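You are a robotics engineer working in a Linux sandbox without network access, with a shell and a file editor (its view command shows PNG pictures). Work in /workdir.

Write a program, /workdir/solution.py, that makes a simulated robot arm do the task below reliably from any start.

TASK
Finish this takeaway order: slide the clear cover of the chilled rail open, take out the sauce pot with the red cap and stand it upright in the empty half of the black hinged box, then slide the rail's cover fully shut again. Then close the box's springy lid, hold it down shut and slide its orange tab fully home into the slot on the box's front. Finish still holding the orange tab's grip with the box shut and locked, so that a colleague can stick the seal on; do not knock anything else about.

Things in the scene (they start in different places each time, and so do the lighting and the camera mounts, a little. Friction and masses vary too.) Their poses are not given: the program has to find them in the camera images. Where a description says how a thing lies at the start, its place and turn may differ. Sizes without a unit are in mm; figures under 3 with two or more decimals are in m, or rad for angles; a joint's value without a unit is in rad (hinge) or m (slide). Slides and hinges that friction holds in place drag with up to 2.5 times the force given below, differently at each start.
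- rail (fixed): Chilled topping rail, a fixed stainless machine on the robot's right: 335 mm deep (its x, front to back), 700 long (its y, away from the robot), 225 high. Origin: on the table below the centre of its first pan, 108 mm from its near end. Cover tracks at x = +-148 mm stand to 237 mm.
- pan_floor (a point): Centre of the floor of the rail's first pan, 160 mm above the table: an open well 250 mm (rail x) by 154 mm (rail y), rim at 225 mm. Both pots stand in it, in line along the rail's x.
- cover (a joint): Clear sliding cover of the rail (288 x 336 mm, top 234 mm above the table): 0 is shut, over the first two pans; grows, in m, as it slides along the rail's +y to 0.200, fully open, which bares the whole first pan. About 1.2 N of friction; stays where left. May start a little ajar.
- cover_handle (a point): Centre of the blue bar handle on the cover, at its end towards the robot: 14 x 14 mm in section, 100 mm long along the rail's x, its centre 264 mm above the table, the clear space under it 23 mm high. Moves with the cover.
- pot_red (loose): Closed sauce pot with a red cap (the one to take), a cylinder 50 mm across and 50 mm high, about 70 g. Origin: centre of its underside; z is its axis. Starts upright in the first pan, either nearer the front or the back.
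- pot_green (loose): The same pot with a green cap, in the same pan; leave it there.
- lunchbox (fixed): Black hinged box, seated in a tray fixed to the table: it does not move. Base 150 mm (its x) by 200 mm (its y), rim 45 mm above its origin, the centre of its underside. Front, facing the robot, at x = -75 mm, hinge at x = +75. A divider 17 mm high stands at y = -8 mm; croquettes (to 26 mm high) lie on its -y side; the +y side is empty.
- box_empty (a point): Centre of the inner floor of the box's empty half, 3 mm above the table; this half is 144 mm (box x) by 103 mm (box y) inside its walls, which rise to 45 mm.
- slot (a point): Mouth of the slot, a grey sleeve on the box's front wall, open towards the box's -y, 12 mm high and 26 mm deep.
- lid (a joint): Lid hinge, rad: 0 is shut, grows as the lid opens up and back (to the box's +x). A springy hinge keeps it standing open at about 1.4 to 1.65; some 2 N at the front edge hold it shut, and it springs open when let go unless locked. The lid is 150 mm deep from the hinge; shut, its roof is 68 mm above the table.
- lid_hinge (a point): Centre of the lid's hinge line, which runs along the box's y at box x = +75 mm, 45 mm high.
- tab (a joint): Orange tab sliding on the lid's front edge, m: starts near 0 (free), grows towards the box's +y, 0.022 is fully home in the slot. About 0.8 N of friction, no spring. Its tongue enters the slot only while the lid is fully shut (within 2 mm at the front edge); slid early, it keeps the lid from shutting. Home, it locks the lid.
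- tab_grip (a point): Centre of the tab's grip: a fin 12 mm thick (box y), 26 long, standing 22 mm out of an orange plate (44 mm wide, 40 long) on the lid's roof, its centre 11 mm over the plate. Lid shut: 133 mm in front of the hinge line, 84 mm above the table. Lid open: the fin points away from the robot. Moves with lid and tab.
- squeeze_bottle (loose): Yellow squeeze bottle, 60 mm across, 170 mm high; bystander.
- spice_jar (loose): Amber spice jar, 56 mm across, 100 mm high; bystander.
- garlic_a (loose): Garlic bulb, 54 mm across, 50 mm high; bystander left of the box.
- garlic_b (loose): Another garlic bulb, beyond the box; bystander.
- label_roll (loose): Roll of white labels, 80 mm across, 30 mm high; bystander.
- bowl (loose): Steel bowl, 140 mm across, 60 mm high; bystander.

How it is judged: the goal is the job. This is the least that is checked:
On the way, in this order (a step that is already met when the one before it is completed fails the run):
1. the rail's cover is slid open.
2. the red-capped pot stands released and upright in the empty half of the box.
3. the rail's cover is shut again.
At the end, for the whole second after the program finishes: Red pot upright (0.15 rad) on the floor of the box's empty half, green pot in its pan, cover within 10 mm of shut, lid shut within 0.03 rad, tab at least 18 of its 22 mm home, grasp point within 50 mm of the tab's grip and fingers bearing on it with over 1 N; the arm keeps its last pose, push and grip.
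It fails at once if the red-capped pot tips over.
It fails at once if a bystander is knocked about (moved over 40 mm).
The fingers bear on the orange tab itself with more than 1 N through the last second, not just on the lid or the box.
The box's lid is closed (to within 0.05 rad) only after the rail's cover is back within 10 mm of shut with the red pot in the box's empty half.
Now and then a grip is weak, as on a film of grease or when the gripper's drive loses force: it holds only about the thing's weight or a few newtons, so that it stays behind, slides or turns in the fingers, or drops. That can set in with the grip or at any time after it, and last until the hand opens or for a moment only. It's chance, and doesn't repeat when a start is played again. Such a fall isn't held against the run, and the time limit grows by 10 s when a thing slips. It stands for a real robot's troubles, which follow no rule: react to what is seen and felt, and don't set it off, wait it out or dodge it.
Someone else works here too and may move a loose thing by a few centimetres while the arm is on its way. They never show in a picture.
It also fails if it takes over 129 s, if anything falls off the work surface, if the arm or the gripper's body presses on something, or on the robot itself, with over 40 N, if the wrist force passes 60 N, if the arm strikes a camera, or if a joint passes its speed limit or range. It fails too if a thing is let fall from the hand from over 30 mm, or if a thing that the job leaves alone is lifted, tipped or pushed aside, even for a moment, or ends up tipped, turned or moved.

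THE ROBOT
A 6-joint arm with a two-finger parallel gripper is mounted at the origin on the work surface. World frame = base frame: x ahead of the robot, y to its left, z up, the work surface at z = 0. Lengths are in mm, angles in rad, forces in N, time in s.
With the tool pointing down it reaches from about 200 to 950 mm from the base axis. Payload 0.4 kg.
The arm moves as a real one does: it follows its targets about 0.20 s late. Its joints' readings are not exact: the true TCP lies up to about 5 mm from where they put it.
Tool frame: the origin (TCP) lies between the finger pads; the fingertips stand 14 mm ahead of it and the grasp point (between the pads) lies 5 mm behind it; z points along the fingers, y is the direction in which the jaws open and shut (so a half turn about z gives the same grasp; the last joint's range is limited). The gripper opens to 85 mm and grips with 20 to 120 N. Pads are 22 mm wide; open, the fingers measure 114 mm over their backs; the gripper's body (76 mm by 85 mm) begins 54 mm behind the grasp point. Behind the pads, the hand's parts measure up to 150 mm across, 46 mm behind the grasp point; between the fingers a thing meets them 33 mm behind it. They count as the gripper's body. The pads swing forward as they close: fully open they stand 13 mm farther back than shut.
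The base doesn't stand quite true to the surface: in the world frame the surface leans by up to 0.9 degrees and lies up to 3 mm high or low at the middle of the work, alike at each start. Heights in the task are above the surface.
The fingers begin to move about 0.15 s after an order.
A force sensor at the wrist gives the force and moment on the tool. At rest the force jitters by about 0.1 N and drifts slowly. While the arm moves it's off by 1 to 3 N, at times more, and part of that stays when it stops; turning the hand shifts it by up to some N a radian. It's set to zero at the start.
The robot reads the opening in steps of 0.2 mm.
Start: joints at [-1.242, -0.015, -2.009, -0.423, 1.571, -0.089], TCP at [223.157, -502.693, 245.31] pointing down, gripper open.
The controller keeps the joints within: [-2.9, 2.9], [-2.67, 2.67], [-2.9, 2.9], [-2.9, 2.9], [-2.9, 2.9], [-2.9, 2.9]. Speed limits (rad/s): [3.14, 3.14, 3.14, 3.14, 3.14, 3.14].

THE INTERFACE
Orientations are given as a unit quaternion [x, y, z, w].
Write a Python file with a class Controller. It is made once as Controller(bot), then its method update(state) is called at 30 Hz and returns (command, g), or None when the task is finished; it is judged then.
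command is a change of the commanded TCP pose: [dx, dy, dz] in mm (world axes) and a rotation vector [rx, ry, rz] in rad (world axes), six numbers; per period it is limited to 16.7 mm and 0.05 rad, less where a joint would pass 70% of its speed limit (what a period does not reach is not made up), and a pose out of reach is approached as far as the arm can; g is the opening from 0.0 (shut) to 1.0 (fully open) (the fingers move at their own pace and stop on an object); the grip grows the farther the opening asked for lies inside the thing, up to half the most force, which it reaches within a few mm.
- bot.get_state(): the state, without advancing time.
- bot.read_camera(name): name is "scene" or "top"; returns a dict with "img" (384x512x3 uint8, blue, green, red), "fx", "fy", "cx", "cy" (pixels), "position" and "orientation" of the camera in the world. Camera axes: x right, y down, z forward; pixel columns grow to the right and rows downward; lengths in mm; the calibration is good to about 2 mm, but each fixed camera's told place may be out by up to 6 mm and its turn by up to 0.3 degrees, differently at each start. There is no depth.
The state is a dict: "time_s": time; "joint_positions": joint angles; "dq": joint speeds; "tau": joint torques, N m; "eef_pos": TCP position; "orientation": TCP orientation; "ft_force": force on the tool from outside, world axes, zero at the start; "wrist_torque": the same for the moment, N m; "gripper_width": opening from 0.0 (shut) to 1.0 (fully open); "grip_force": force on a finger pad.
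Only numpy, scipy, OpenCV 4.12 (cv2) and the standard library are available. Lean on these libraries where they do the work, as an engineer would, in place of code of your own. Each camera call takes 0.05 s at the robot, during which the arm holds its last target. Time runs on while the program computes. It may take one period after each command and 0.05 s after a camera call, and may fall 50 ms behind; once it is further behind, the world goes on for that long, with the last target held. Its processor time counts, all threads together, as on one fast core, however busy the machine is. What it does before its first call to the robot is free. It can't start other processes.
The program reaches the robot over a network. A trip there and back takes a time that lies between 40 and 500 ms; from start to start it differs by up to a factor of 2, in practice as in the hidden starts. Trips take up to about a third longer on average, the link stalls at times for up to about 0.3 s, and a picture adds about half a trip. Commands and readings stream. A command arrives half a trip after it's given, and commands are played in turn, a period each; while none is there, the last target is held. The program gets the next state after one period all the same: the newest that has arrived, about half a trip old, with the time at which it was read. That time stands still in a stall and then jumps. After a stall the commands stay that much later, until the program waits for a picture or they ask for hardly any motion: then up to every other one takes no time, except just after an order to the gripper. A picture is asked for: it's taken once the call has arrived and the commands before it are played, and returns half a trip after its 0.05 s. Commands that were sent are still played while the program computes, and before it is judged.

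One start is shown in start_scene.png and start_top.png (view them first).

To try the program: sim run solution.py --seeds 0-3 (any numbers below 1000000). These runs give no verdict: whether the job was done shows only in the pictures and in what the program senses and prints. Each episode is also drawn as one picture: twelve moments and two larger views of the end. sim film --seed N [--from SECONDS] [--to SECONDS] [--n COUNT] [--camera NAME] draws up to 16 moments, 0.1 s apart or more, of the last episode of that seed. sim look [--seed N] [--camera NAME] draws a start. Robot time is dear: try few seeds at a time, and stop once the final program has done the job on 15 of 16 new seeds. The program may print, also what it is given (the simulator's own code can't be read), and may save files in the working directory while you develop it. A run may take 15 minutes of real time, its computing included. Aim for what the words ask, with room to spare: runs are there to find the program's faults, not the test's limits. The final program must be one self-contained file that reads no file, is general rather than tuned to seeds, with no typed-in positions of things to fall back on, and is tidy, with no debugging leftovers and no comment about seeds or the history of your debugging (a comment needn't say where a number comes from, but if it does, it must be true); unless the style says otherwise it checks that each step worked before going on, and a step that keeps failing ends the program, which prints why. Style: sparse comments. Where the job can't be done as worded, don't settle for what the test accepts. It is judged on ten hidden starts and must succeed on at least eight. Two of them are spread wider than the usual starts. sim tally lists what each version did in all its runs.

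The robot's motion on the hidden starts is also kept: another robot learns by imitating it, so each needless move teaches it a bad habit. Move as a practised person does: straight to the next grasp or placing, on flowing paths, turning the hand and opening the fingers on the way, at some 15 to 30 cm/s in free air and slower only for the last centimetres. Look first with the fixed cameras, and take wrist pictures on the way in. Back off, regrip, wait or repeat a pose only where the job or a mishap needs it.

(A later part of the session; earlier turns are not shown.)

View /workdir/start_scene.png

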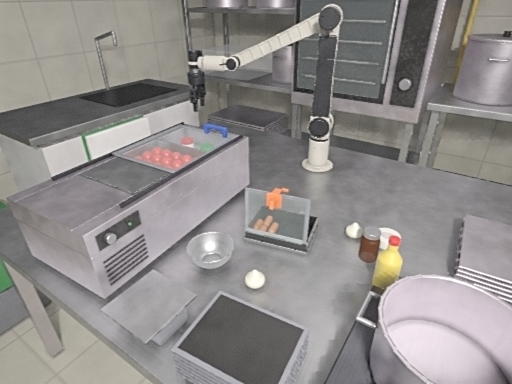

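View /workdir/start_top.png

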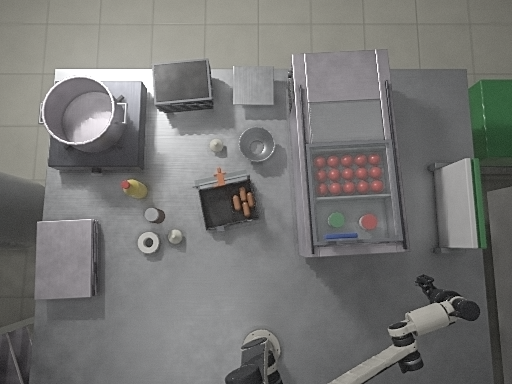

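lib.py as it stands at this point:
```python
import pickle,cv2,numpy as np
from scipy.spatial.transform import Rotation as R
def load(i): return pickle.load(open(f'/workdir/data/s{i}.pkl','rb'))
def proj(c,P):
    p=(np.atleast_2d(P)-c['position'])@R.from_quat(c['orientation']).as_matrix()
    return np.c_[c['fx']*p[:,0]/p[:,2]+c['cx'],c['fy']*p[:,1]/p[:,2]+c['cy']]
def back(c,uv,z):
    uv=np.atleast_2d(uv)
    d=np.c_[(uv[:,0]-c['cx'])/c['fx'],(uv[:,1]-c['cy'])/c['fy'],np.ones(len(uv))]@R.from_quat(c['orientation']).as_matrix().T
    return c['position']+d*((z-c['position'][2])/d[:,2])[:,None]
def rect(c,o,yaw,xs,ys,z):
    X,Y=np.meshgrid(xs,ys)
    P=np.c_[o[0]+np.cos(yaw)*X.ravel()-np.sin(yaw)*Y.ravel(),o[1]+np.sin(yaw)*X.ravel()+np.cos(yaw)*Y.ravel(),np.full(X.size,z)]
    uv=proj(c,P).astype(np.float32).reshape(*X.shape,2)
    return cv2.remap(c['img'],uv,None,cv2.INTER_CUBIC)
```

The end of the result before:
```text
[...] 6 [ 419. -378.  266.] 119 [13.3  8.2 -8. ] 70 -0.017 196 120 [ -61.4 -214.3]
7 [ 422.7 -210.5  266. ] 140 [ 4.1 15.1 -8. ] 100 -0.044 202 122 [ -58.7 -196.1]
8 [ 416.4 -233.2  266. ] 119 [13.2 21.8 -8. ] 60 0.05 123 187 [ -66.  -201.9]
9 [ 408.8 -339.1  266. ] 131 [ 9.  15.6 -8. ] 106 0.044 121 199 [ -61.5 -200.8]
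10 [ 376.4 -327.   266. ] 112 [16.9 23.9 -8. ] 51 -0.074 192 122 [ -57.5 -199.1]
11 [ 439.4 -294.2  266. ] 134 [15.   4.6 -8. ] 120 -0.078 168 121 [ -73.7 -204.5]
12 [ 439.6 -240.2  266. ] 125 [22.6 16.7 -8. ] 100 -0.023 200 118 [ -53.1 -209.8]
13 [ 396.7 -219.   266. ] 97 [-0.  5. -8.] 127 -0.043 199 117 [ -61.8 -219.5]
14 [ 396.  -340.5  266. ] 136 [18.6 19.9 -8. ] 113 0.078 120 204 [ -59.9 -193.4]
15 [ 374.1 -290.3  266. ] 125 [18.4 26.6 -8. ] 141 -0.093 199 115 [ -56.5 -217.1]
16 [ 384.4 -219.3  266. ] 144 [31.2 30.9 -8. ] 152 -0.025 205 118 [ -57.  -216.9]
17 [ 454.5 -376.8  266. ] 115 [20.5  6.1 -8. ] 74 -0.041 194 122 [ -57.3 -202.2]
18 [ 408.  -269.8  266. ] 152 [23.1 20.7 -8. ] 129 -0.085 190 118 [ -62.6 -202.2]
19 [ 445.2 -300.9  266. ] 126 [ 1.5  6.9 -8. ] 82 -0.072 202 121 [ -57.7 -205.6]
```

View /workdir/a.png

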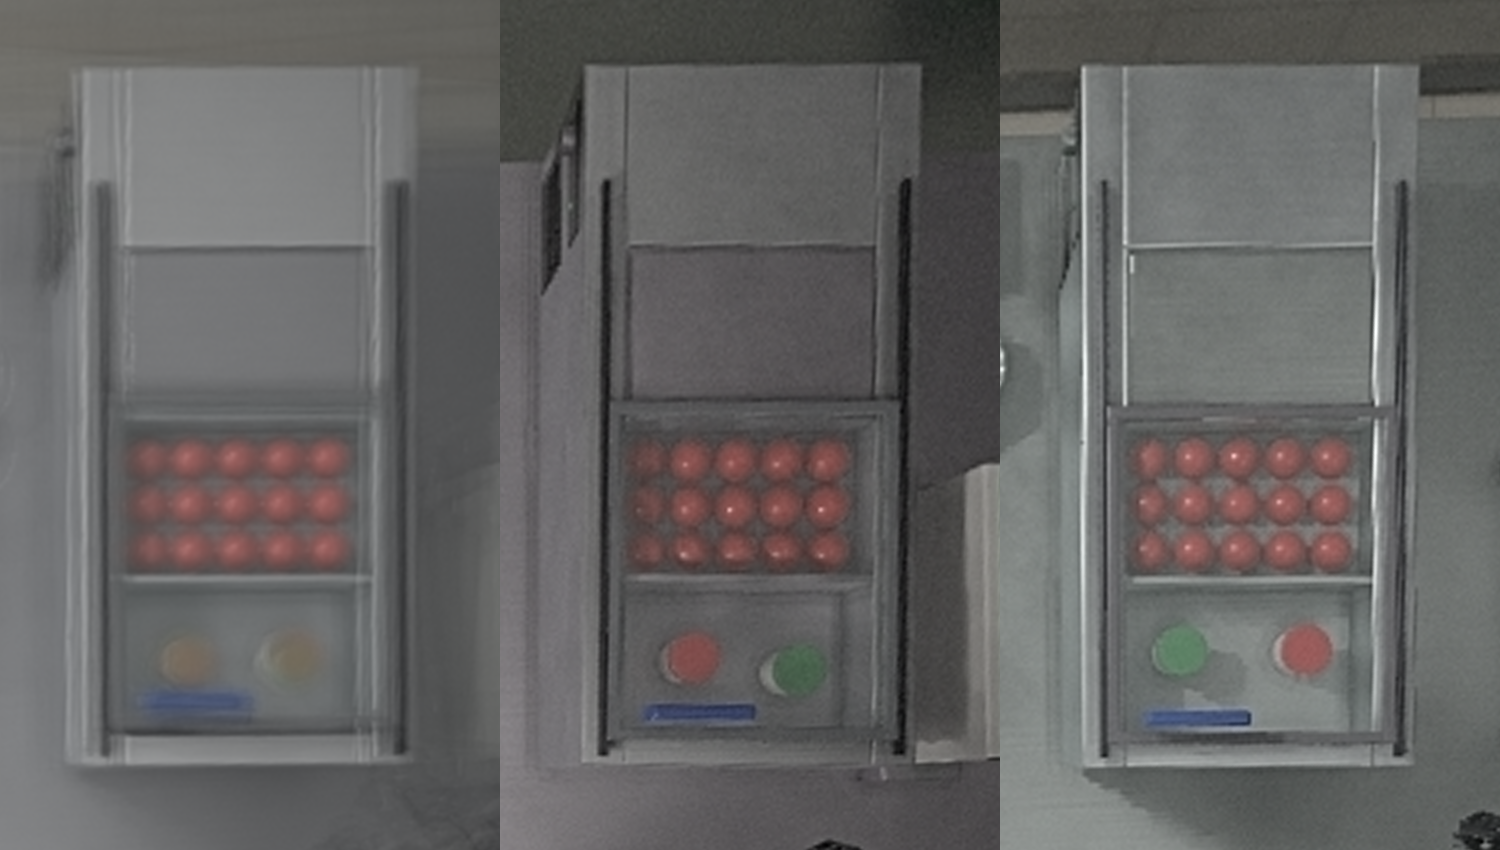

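```bash
cd /workdir; cat > vis.py <<'E'
import cv2
import numpy as np
from scipy.optimize import least_squares
from scipy.spatial.transform import Rotation

def rot_z(a):
    c, s = np.cos(a), np.sin(a)
    return np.array([[c, -s, 0], [s, c, 0], [0, 0, 1.0]])

PLANE=np.zeros(3)
def place(pose, pts, plane=None):
    pl=PLANE if plane is None else plane
    Rt=cv2.Rodrigues(np.array([pl[1],-pl[0],0.]))[0]
    w=np.asarray(pts,float)@rot_z(pose[2]).T+[pose[0]-500,pose[1],0]
    return w@Rt.T+[500,0,pl[2]]

class View:
    def __init__(self, shot):
        self.img = shot["img"]
        self.f = np.array([shot["fx"], shot["fy"]])
        self.c = np.array([shot["cx"], shot["cy"]])
        self.pos = np.array(shot["position"], float)
        self.rot = Rotation.from_quat(shot["orientation"]).as_matrix()
        self.err=np.zeros(6)
        self.log = np.log(cv2.GaussianBlur(self.img.astype(np.float32).mean(2), (0, 0), 0.6) + 15)
    def project(self, pts, err=None):
        e=self.err if err is None else err
        q = (pts - self.pos - e[:3]) @ (cv2.Rodrigues(e[3:])[0]@self.rot)
        return q[..., :2] / q[..., 2:] * self.f + self.c
    def back(self, uv, z):
        d = np.append((uv - self.c) / self.f, 1) @ (cv2.Rodrigues(self.err[3:])[0]@self.rot).T
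        p=self.pos+self.err[:3]
        return p + d * (z - p[2]) / d[2]
    def sample(self, layer, uv):
        m=uv.reshape(-1,uv.shape[-2],2).astype(np.float32)
        return cv2.remap(layer, m, None, cv2.INTER_LINEAR, borderMode=cv2.BORDER_REPLICATE).reshape(uv.shape[:-1])
    def tint(self,name):
        b,g,r=cv2.split(self.img.astype(np.float32)+8)
        if name=='blue': return (b-np.maximum(g,r))/b
        if name=='green': return (g-np.maximum(b,r))/g
        if name=='red': return (r-g-2*np.maximum(g-b,0))/r
        if name=='orange': return np.minimum(r-g,2.5*(g-b))/r

def blobs(layer, level, least):
    n,lab,st,ce=cv2.connectedComponentsWithStats((layer>level).astype(np.uint8))
    return [(ce[i],st[i,4]) for i in range(1,n) if st[i,4]>=least]

def line(a,b,n): return np.linspace(a,b,n)

def sweep(view, near, yaws, span, z, bright, dark):
    """Pose near a guess at which points 'bright' outshine points 'dark' the most."""
    step=2.5
    pts=np.vstack([bright,dark]); w=np.r_[np.full(len(bright),1/len(bright)),np.full(len(dark),-1/len(dark))]
    lo=pts.min(0); idx=np.round((pts-lo)/step).astype(int)
    kern=np.zeros(idx.max(0)[::-1]+1,np.float32); np.add.at(kern,(idx[:,1],idx[:,0]),w)
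    best=(-np.inf,)
    k=np.ceil(np.array(span)/step).astype(int)
    gx,gy=np.meshgrid(lo[0]+step*np.arange(-k[0],kern.shape[1]+k[0]),lo[1]+step*np.arange(-k[1],kern.shape[0]+k[1]))
    grid=np.dstack([gx,gy,np.full_like(gx,z)])
    for yaw in yaws:
        pose=np.append(near(yaw),yaw)
        s=cv2.matchTemplate(view.sample(view.log,view.project(place(pose,grid))),kern,cv2.TM_CCORR)
        _,v,_,at=cv2.minMaxLoc(s)
        if v>best[0]:
            pose[:2]+=rot_z(yaw)[:2,:2]@((np.array(at)-k)*step); best=(v,pose)
    return best[1],best[0]

def rough_rail(top):
    h=top.back(max(blobs(top.tint('blue'),.25,30),key=lambda b:b[1])[0],267)
    dark=np.vstack([line((x,-95),(x,470),50) for x in(-148,148)])
    br=np.vstack([dark+[9,0],dark-[9,0]]+[line((x,482),(x,492),4) for x in(-148,148)])
    dark=np.vstack([dark]+[line((x,458),(x,468),4) for x in(-148,148)])
    return sweep(top,lambda y:h[:2]-rot_z(y)[:2,:2]@[-62,-50],-np.pi/2+np.arange(-.4,.41,.0125),(12,35),234,br,dark),h

def rough_box(top):
    o=blobs(top.tint('orange'),.14,25)
    o=[(top.back(c,25),a) for c,a in o]
    return o
E
python - <<'E'
from lib import *
from vis import *
import time
acc=[];T=[]
for i in range(20):
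    d=load(i);t=View(d['top']);t0=time.time()
    (p,s),h=rough_rail(t)
    print(i,p.round(2),round(s,2),((h-place(p,[0,0,0]))@rot_z(p[2])).round(1),round(time.time()-t0,2),[(c[:2].round().tolist(),int(a)) for c,a in rough_box(t)])
    acc.append(rect(d['top'],p,p[2],np.arange(-250,250),np.arange(650,-200,-1),231))
    if i in(0,13,17,15):
        T.append(np.hstack([np.clip(View(d[n]).tint(k)*600,0,255) for n in('top','scene') for k in('red','orange')]))
cv2.imwrite('a.png',np.hstack([np.mean(acc,0).astype(np.uint8),acc[6],acc[13]]))
cv2.imwrite('b.png',np.vstack(T))
E
```

View /workdir/a.png

View /workdir/b.png

```text
0 [ 389.94 -364.52   -1.66] 0.59 [-62. -50. 267.] 1.17 [([589.0, 285.0], 186), ([608.0, 430.0], 48), ([502.0, 177.0], 490)]
1 [ 468.06 -335.87   -1.51] 0.43 [-59.5 -42.5 267. ] 0.92 [([715.0, 427.0], 36), ([692.0, 186.0], 177), ([572.0, 123.0], 541)]
2 [ 501.61 -261.48   -1.63] 0.48 [-59.5 -45.  267. ] 0.91 [([660.0, 210.0], 165), ([648.0, 479.0], 55), ([562.0, 107.0], 538)]
3 [ 464.43 -418.03   -1.56] 0.45 [-59.5 -47.5 267. ] 0.93 [([603.0, 271.0], 164), ([596.0, 562.0], 54), ([481.0, 190.0], 473)]
4 [ 464.23 -287.92   -1.6 ] 0.53 [-59.5 -35.  267. ] 0.95 [([1423.0, 677.0], 967), ([724.0, 428.0], 58), ([572.0, 228.0], 159), ([494.0, 124.0], 506)]
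5 [ 492.32 -364.43   -1.62] 0.43 [-62. -50. 267.] 0.92 [([651.0, 461.0], 54), ([586.0, 248.0], 140), ([472.0, 167.0], 565)]
6 [ 477.38 -441.13   -1.6 ] 0.6 [-62. -60. 267.] 0.97 [([694.0, 432.0], 56), ([631.0, 262.0], 168), ([490.0, 198.0], 542)]
7 [ 460.25 -273.71   -1.61] 0.58 [-62. -40. 267.] 1.39 [([671.0, 411.0], 47), ([618.0, 140.0], 165), ([518.0, 40.0], 518)]
8 [ 466.08 -290.67   -1.53] 0.66 [-59.5 -47.5 267. ] 1.17 [([1055.0, 952.0], 441), ([1057.0, -927.0], 252), ([686.0, 105.0], 155), ([672.0, 415.0], 44), ([549.0, 49.0], 513)]
9 [ 453.59 -399.17   -1.53] 0.49 [-62.  -42.5 267. ] 0.96 [([737.0, 94.0], 151), ([669.0, 477.0], 57), ([608.0, 33.0], 492)]
10 [ 412.54 -388.58   -1.63] 0.49 [-59.5 -40.  267. ] 1.46 [([1396.0, 1126.0], 82), ([670.0, 173.0], 181), ([658.0, 484.0], 29), ([552.0, 108.0], 501)]
11 [ 484.57 -359.52   -1.65] 0.43 [-62. -50. 267.] 0.92 [([739.0, 433.0], 40), ([702.0, 46.0], 175), ([573.0, -25.0], 507)]
12 [ 492.01 -299.4    -1.57] 0.49 [-59.5 -52.5 267. ] 0.94 [([663.0, 414.0], 42), ([625.0, 184.0], 140), ([504.0, 106.0], 554)]
13 [ 455.99 -283.84   -1.62] 0.37 [-62.  -62.5 267. ] 1.4 [([665.0, 481.0], 25), ([570.0, 216.0], 119), ([453.0, 133.0], 468)]
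14 [ 433.06 -399.55   -1.5 ] 0.48 [-62.  -32.5 267. ] 1.51 [([1160.0, 63.0], 4054), ([697.0, 411.0], 57), ([633.0, 31.0], 155), ([510.0, -32.0], 547)]
15 [ 428.68 -354.52   -1.66] 0.36 [-59.5 -60.  267. ] 1.52 [([1341.0, -5.0], 4677), ([563.0, 154.0], 120), ([457.0, 82.0], 443)]
16 [ 442.16 -278.33   -1.61] 0.43 [-57. -60. 267.] 1.52 [([740.0, 410.0], 32), ([691.0, 215.0], 132), ([576.0, 123.0], 535)]
17 [ 497.8  -439.55   -1.6 ] 0.57 [-62. -45. 267.] 1.15 [([648.0, 435.0], 55), ([607.0, 165.0], 177), ([512.0, 89.0], 542)]
18 [ 445.66 -334.53   -1.65] 0.42 [-62.  -42.5 267. ] 0.91 [([658.0, 279.0], 150), ([652.0, 453.0], 42), ([550.0, 176.0], 531)]
19 [ 490.54 -363.7    -1.65] 0.56 [-59.5 -50.  267. ] 1.37 [([707.0, 80.0], 167), ([653.0, 438.0], 30), ([576.0, 16.0], 521)]
[ WARN:0@27.470] global loadsave.cpp:1063 imwrite_ Unsupported depth image for selected encoder is fallbacked to CV_8U.
```

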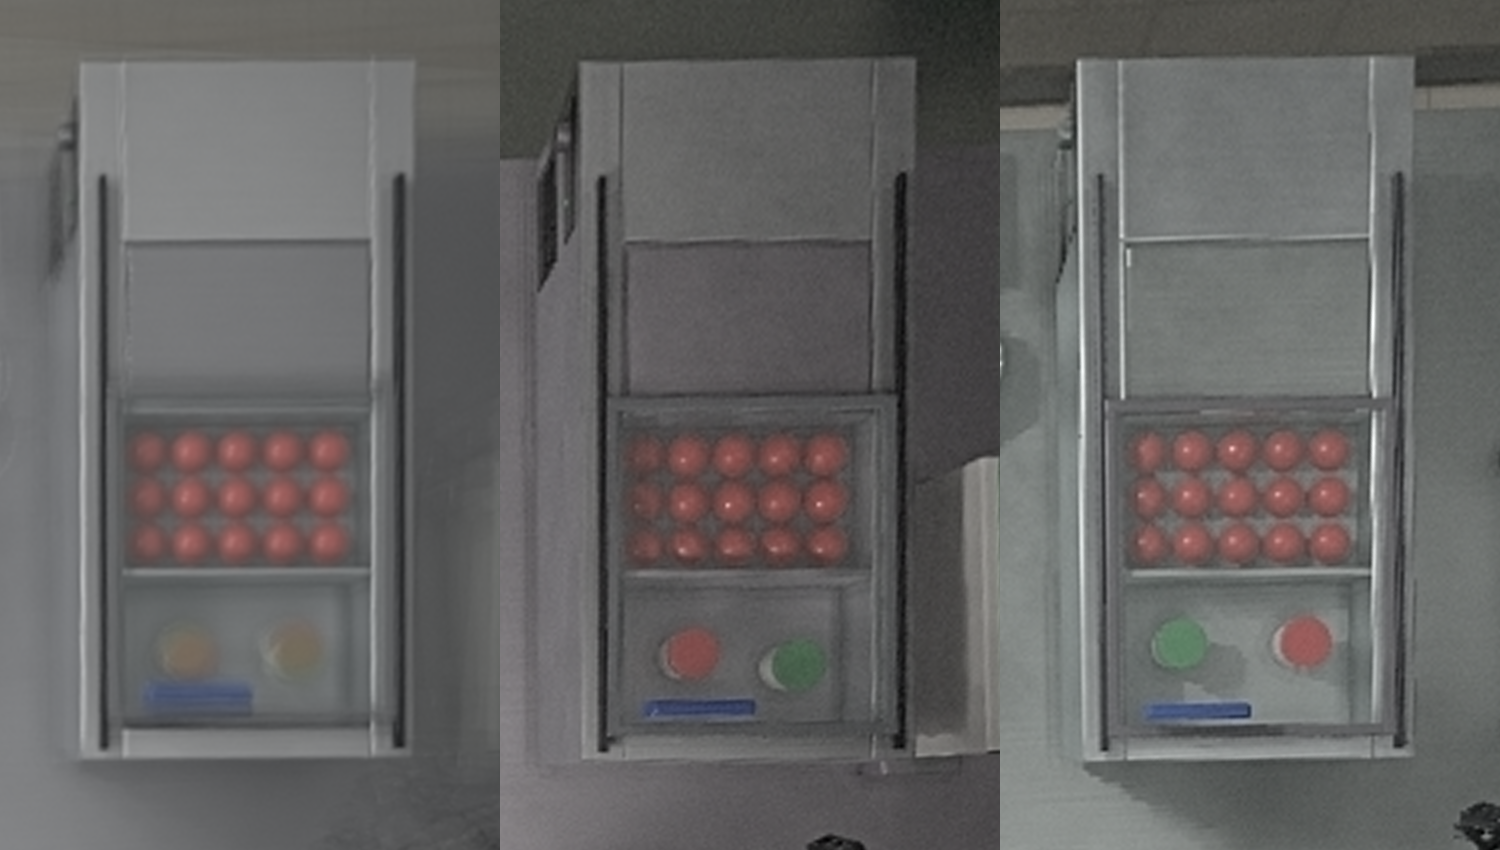

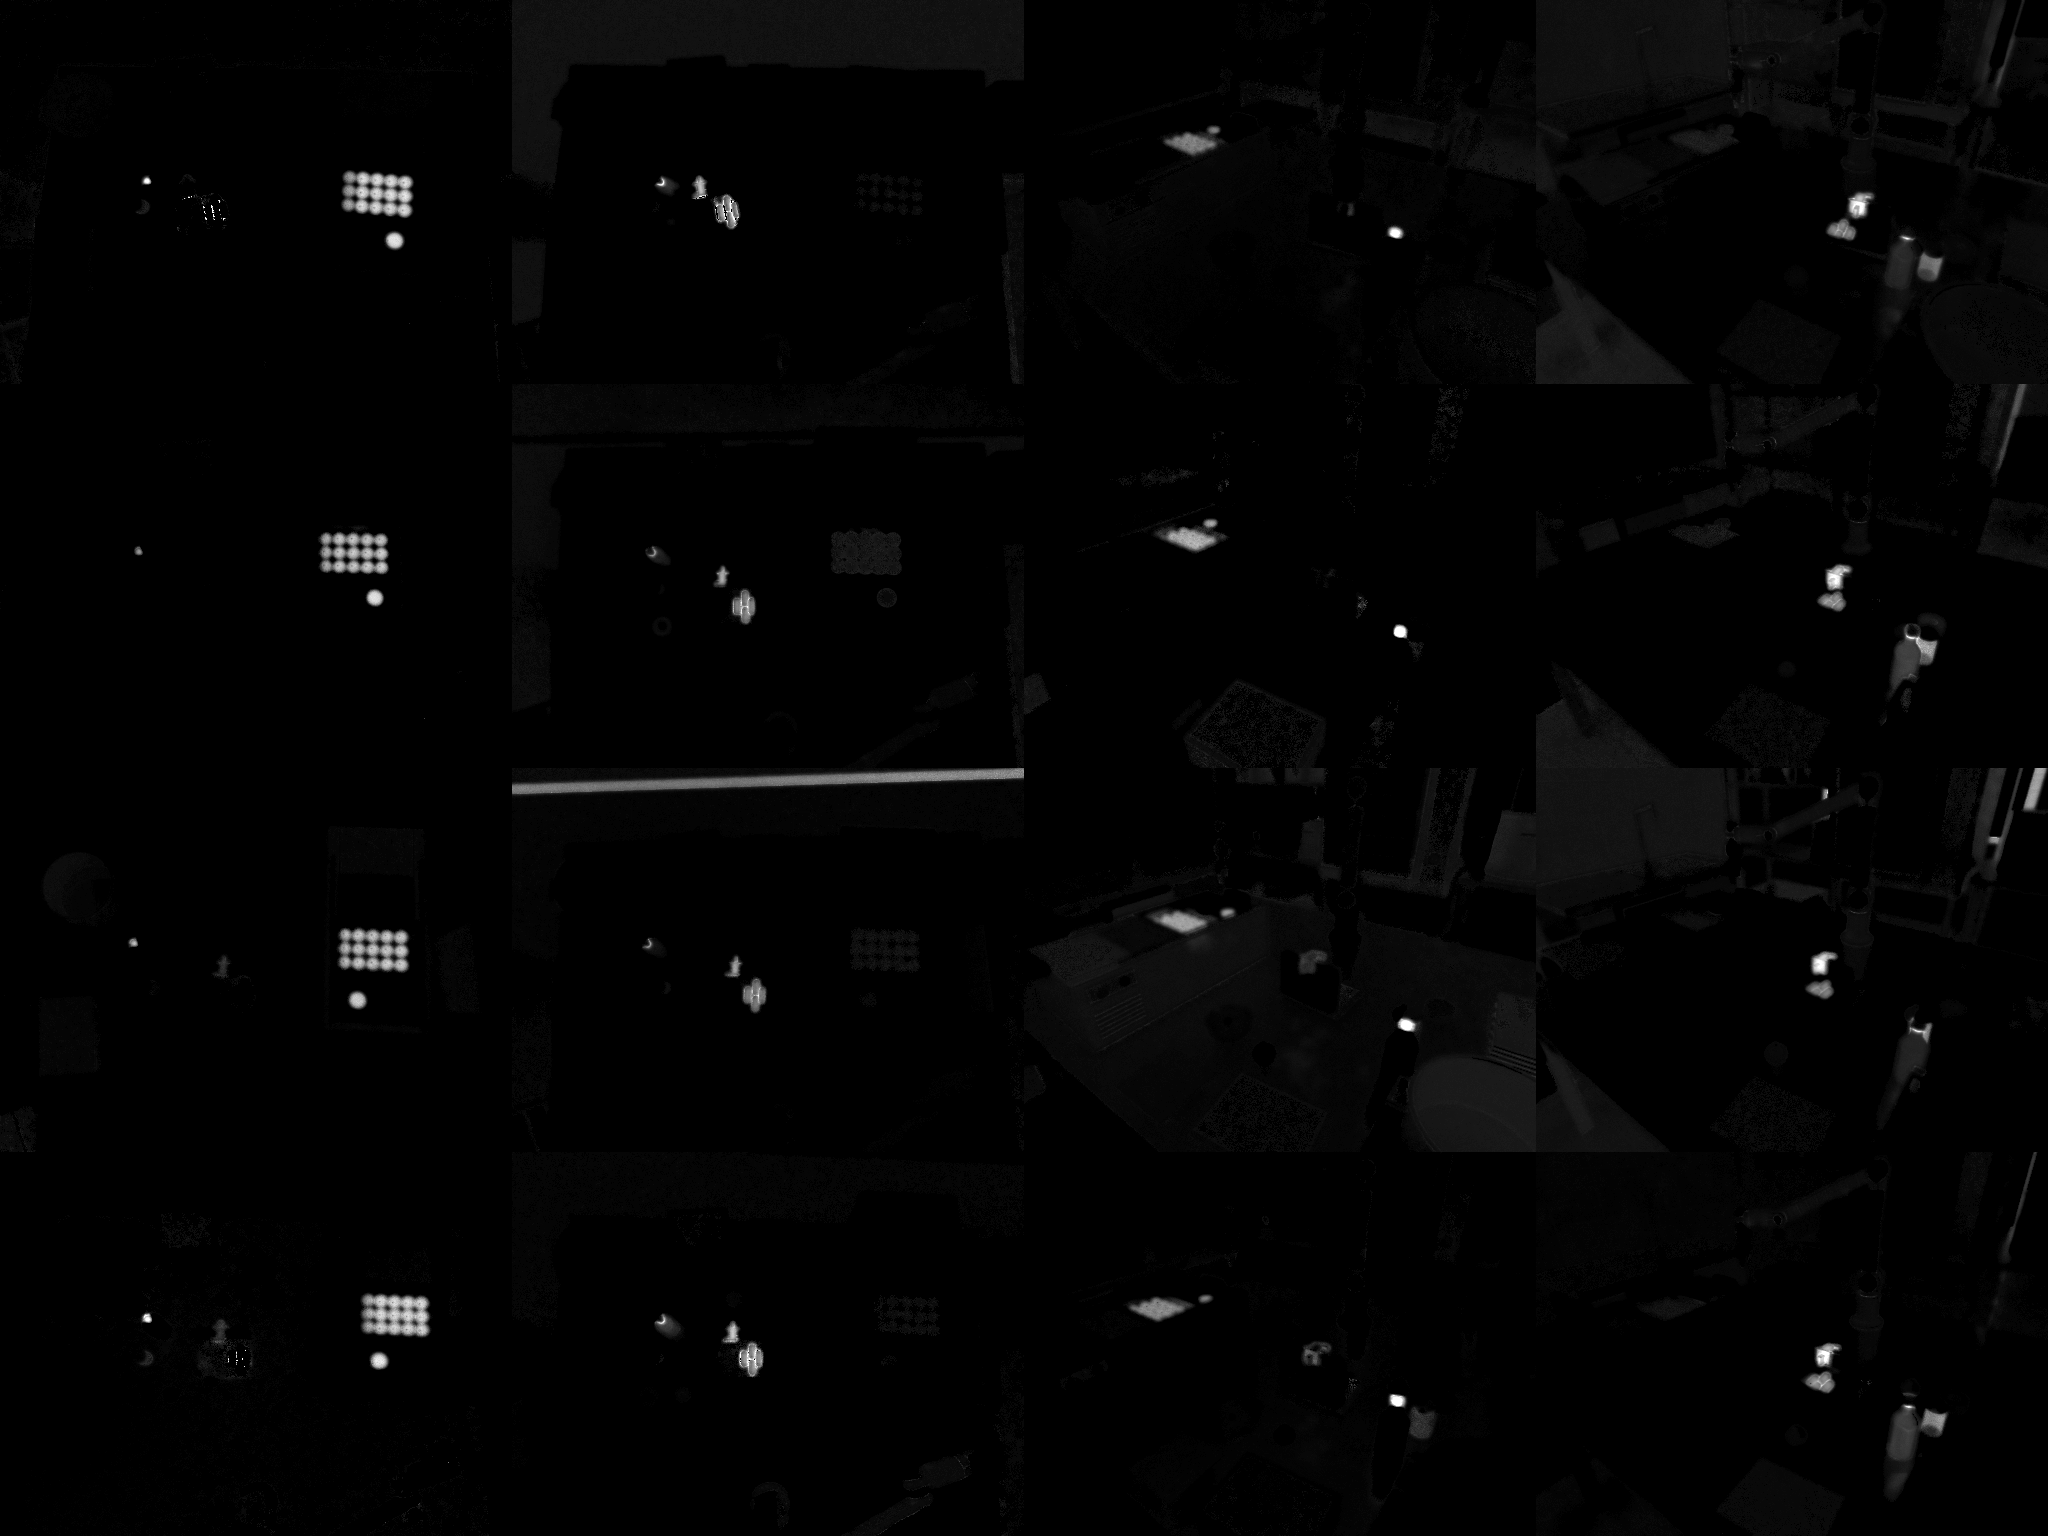

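```bash
cd /workdir; cat > vis.py <<'E'
import cv2
import numpy as np
from scipy.optimize import least_squares
from scipy.spatial.transform import Rotation

def rot_z(a):
    c, s = np.cos(a), np.sin(a)
    return np.array([[c, -s, 0], [s, c, 0], [0, 0, 1.0]])

PLANE=np.zeros(3)
def place(pose, pts, plane=None):
    pl=PLANE if plane is None else plane
    Rt=cv2.Rodrigues(np.array([pl[1],-pl[0],0.]))[0]
    w=np.asarray(pts,float)@rot_z(pose[2]).T+[pose[0]-500,pose[1],0]
    return w@Rt.T+[500,0,pl[2]]

class View:
    def __init__(self, shot):
        img = shot["img"].astype(np.float32)
        grey=np.median(img[100:300:4,100:400:4].reshape(-1,3),0)
        self.img=img*(grey.mean()/grey)
        self.f = np.array([shot["fx"], shot["fy"]])
        self.c = np.array([shot["cx"], shot["cy"]])
        self.pos = np.array(shot["position"], float)
        self.rot = Rotation.from_quat(shot["orientation"]).as_matrix()
        self.err=np.zeros(6)
        self.grey=cv2.GaussianBlur(cv2.cvtColor(self.img,cv2.COLOR_BGR2GRAY), (0, 0), 0.6)
        self.log = np.log(self.grey + 15)
    def project(self, pts, err=None):
        e=self.err if err is None else err
        q = (pts - self.pos - e[:3]) @ (cv2.Rodrigues(e[3:])[0]@self.rot)
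        return q[..., :2] / q[..., 2:] * self.f + self.c
    def back(self, uv, z):
        d = np.append((uv - self.c) / self.f, 1) @ (cv2.Rodrigues(self.err[3:])[0]@self.rot).T
        p=self.pos+self.err[:3]
        return p + d * (z - p[2]) / d[2]
    def sample(self, layer, uv):
        m=uv.reshape(-1,uv.shape[-2],2).astype(np.float32)
        return cv2.remap(layer, m, None, cv2.INTER_LINEAR, borderMode=cv2.BORDER_REPLICATE).reshape(uv.shape[:-1])
    def tint(self,name):
        b,g,r=cv2.split(self.img+8)
        if name=='blue': return (b-np.maximum(g,r))/b
        if name=='green': return (g-np.maximum(b,r))/g
        if name=='red': return (r-g-2*np.maximum(g-b,0))/r
        if name=='orange': return np.minimum(r-g,2.5*(g-b))/r

def blobs(layer, level, least):
    n,lab,st,ce=cv2.connectedComponentsWithStats((layer>level).astype(np.uint8))
    return [(ce[i],st[i,4]) for i in range(1,n) if st[i,4]>=least]

def line(a,b,n): return np.linspace(a,b,n)

def sweep(view, anchor, local, yaws, span, z, bright, dark):
    step=3.0
    pts=np.vstack([bright,dark]); w=np.r_[np.full(len(bright),1/len(bright)),np.full(len(dark),-1/len(dark))]
    lo=pts.min(0); idx=np.round((pts-lo)/step).astype(int)
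    kern=np.zeros(idx.max(0)[::-1]+1,np.float32); np.add.at(kern,(idx[:,1],idx[:,0]),w)
    best=(-np.inf,)
    k=np.ceil(np.array(span)/step).astype(int)
    size=kern.shape[::-1]+2*k
    cells=np.array([[0,0],[1,0],[1,1],[0,1]])*size
    corners=np.c_[lo+(cells-k)*step,np.full(4,z)]
    for yaw in yaws:
        turn=rot_z(yaw)[:2,:2]
        pose=np.append(anchor[:2]-turn@local,yaw)
        H=cv2.getPerspectiveTransform(np.float32(view.project(place(pose,corners))),np.float32(cells))
        flat=cv2.warpPerspective(view.log,H,tuple(size),borderMode=cv2.BORDER_REPLICATE)
        _,v,_,at=cv2.minMaxLoc(cv2.matchTemplate(flat,kern,cv2.TM_CCORR))
        if v>best[0]:
            pose[:2]+=turn@((np.array(at)-k)*step); best=(v,pose)
    return best[1],best[0]

def rough_rail(top):
    h=top.back(max(blobs(top.tint('blue'),.25,30),key=lambda b:b[1])[0],267)
    dark=np.vstack([line((x,-95),(x,470),50) for x in(-148,148)])
    br=np.vstack([dark+[9,0],dark-[9,0]]+[line((x,482),(x,492),4) for x in(-148,148)])
    dark=np.vstack([dark]+[line((x,458),(x,468),4) for x in(-148,148)])
    return sweep(top,h,[-60,-45],-np.pi/2+np.arange(-.4,.41,.016),(9,36),234,br,dark),h

def rough_box(top):
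    o=[(top.back(c,20),a) for c,a in blobs(top.tint('orange'),.14,200) if a<1000]
    ring=lambda m:np.vstack([line((-75-m,-90),(-75-m,90),30),line((-65,100+m),(50,100+m),20),line((-65,-100-m),(50,-100-m),20)])
    return max((sweep(top,c,[0,-52],np.arange(-.7,.71,.03),(25,25),45,ring(5),ring(-4)) for c,a in o if np.hypot(*c[:2])<950),key=lambda r:r[1])
E
cat > t1.py <<'E'
from lib import *
from vis import *
import time
acc=[];T=[]
def seg(im,v,pose,a,b,s,off):
    uv=((v.project(place(pose,[a,b]))-off+.5)*s-.5).round().astype(int);cv2.line(im,tuple(map(int,uv[0])),tuple(map(int,uv[1])),(0,255,0),1)
for i in range(20):
    d=load(i);t=View(d['top']);t0=time.time()
    (p,s),h=rough_rail(t);t1=time.time()
    b,s2=rough_box(t)
    print(i,p.round(2),round(s,2),b.round(2),round(s2,2),round(t1-t0,2),round(time.time()-t1,2))
    acc.append(rect(d['top'],b,b[2],np.arange(-120,120,.5),np.arange(130,-130,-.5),45))
    T.append(rect(d['top'],b,b[2],np.arange(0,160,1/3),np.arange(130,-130,-1/3),198)[130:650])
    if i==2:
        im=cv2.resize(d['scene']['img'],None,fx=3,fy=3,interpolation=cv2.INTER_CUBIC);v=View(d['scene'])
        for y in(-108,592):
            seg(im,v,p,(-167.5,y,0),(-167.5,y,225),3,0);seg(im,v,p,(-167.5,y,225),(167.5,y,225),3,0)
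        for x,z in((-167.5,0),(-167.5,225),(167.5,225)): seg(im,v,p,(x,-108,z),(x,592,z),3,0)
        for x in(-75,75):seg(im,v,b,(x,-100,45),(x,100,45),3,0)
        for y in(-100,100):seg(im,v,b,(-75,y,45),(75,y,45),3,0)
        for a in np.arange(0,6.28,.2): seg(im,v,(0,0,0),(60*np.cos(a),60*np.sin(a),0),(60*np.cos(a+.1),60*np.sin(a+.1),0),3,0)
        cv2.imwrite('b.png',im)
cv2.imwrite('a.png',np.vstack([np.hstack([np.mean(acc,0).astype(np.uint8),acc[6],acc[13],acc[1]]),np.hstack([np.mean(T,0).astype(np.uint8),T[6],T[13],T[1]])]))
E
python t1.py
```

View /workdir/a.png

View /workdir/b.png

```text
0 [ 388.24 -367.12   -1.65] 0.56 [4.9102e+02 2.2902e+02 1.7000e-01] 0.73 0.69 0.21
1 [ 473.53 -335.19   -1.51] 0.4 [ 5.8830e+02  1.7671e+02 -2.2000e-01] 0.65 0.63 0.27
2 [ 501.51 -261.66   -1.63] 0.52 [5.4983e+02 1.6041e+02 2.9000e-01] 0.6 0.54 0.27
3 [ 464.75 -420.08   -1.55] 0.46 [ 4.8918e+02  2.4290e+02 -1.6000e-01] 0.78 0.53 0.25
4 [ 462.22 -289.02   -1.59] 0.43 [4.8182e+02 1.7698e+02 2.3000e-01] 0.57 0.43 0.18
5 [ 492.8  -365.1    -1.62] 0.4 [ 4.7462e+02  2.2185e+02 -7.0000e-02] 0.65 0.46 0.19
6 [ 474.91 -443.26   -1.59] 0.6 [ 5.0863e+02  2.4997e+02 -2.8000e-01] 0.68 0.44 0.17
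7 [ 461.68 -272.2    -1.62] 0.61 [5.0078e+02 8.9260e+01 2.3000e-01] 0.42 0.44 0.19
8 [ 464.16 -292.1    -1.52] 0.66 [ 5.6225e+02  1.0528e+02 -1.6000e-01] 0.77 0.46 0.18
9 [ 455.69 -397.34   -1.54] 0.42 [ 6.184e+02  8.400e+01 -1.300e-01] 0.67 0.44 0.18
10 [ 411.43 -387.62   -1.63] 0.46 [ 5.6786e+02  1.6158e+02 -2.2000e-01] 0.49 0.48 0.27
11 [ 485.43 -357.86   -1.65] 0.41 [5.6949e+02 2.6850e+01 8.0000e-02] 0.5 0.58 0.24
12 [ 493.54 -299.55   -1.57] 0.47 [5.0665e+02 1.6436e+02 2.0000e-02] 0.71 0.44 0.18
13 [ 456.93 -282.8    -1.62] 0.34 [ 4.5161e+02  1.8891e+02 -1.0000e-02] 0.49 0.44 0.21
14 [ 433.77 -400.77   -1.49] 0.49 [5.0797e+02 2.3010e+01 5.0000e-02] 0.49 0.44 0.18
15 [ 429.12 -354.61   -1.65] 0.34 [ 4.5866e+02  1.3699e+02 -7.0000e-02] 0.51 0.63 0.27
16 [ 442.65 -282.17   -1.6 ] 0.41 [5.7311e+02 1.7875e+02 1.1000e-01] 0.72 0.6 0.25
17 [ 497.48 -439.01   -1.6 ] 0.54 [ 5.1021e+02  1.4438e+02 -1.0000e-02] 0.4 0.6 0.24
18 [ 447.63 -335.82   -1.65] 0.36 [5.4312e+02 2.3147e+02 1.4000e-01] 0.57 0.6 0.26
19 [ 488.94 -366.25   -1.63] 0.54 [ 5.7878e+02  7.1120e+01 -1.0000e-01] 0.39 0.61 0.26
```

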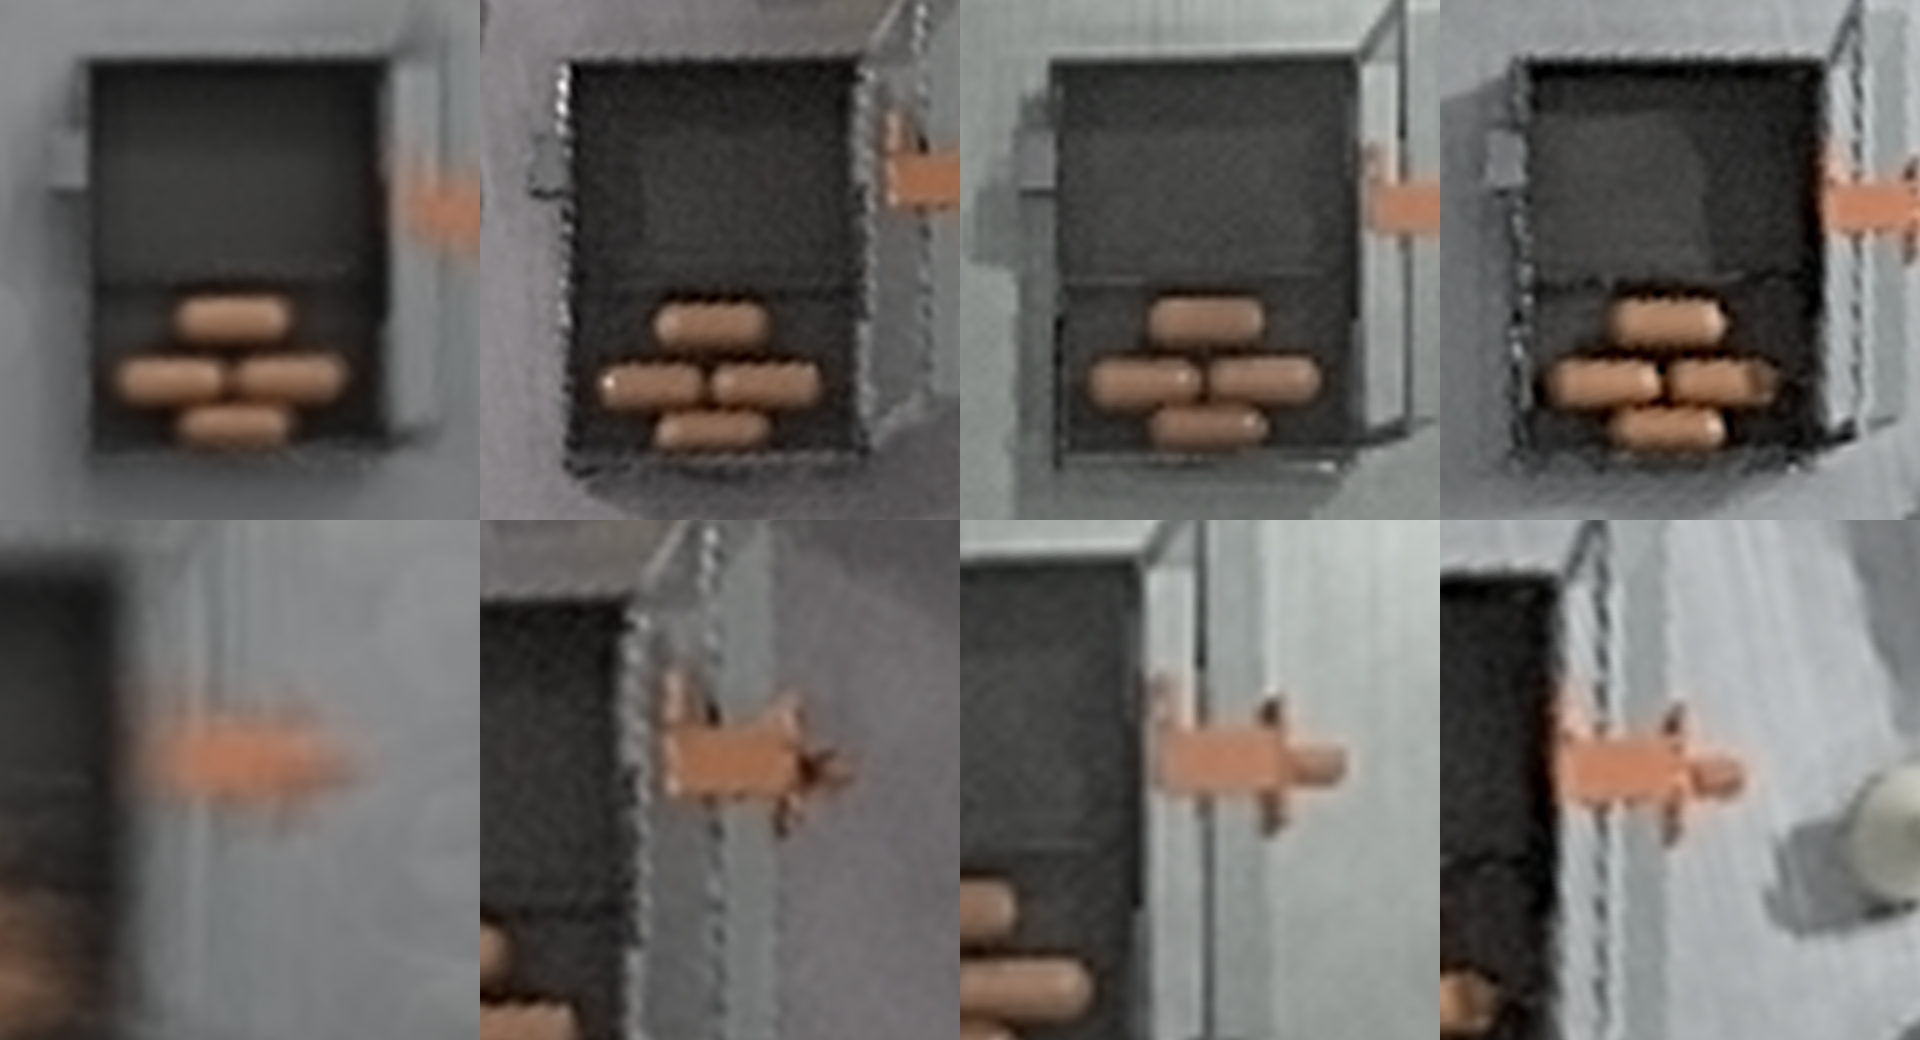

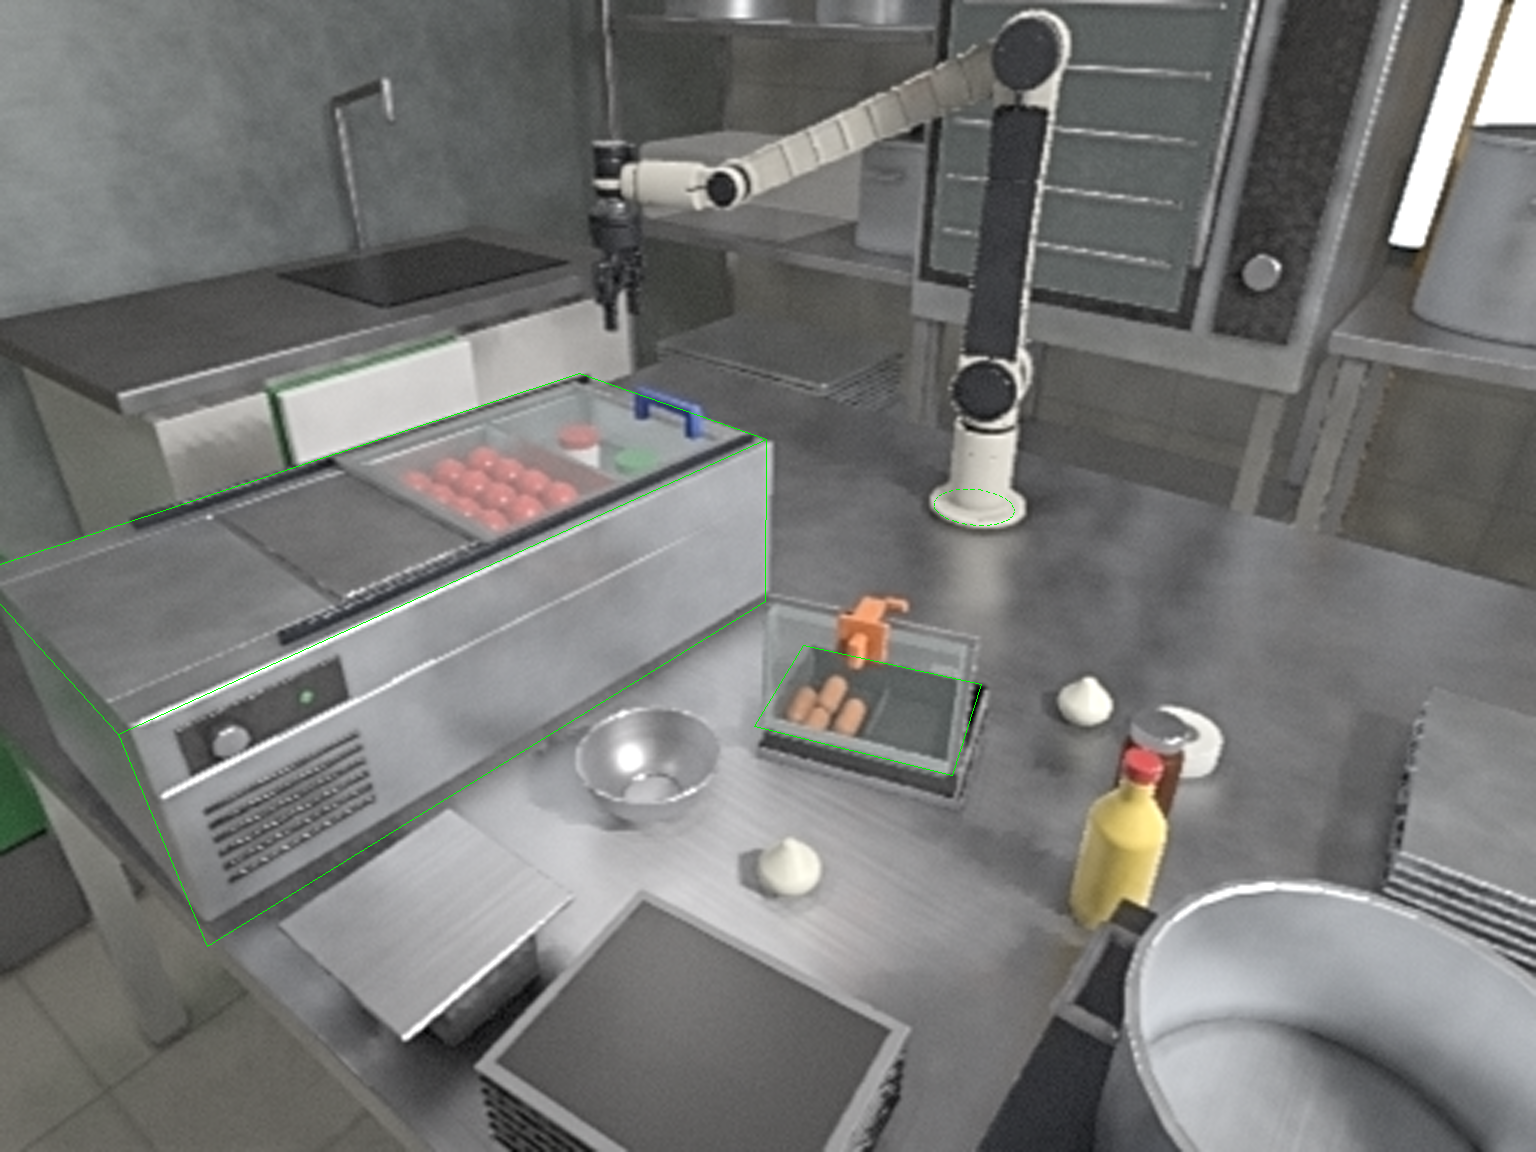

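```bash
cd /workdir; python - <<'E'
from lib import *
T=[rect(load(i)['top'],(0,0),-np.pi/2,np.arange(-120,120,.75),np.arange(120,-80,-.75),8) for i in range(20)]
S=[]
for i in range(10):
    c=load(i)['scene'];u=proj(c,[0,0,30.])[0]
    S.append(cv2.resize(cv2.getRectSubPix(c['img'],(64,64),tuple(u)),None,fx=5,fy=5,interpolation=cv2.INTER_CUBIC))
cv2.imwrite('a.png',np.vstack([np.hstack(T[i*5:i*5+5]) for i in range(3)]+[np.hstack(S[:5]),np.hstack(S[5:])]))
E
```

View /workdir/a.png

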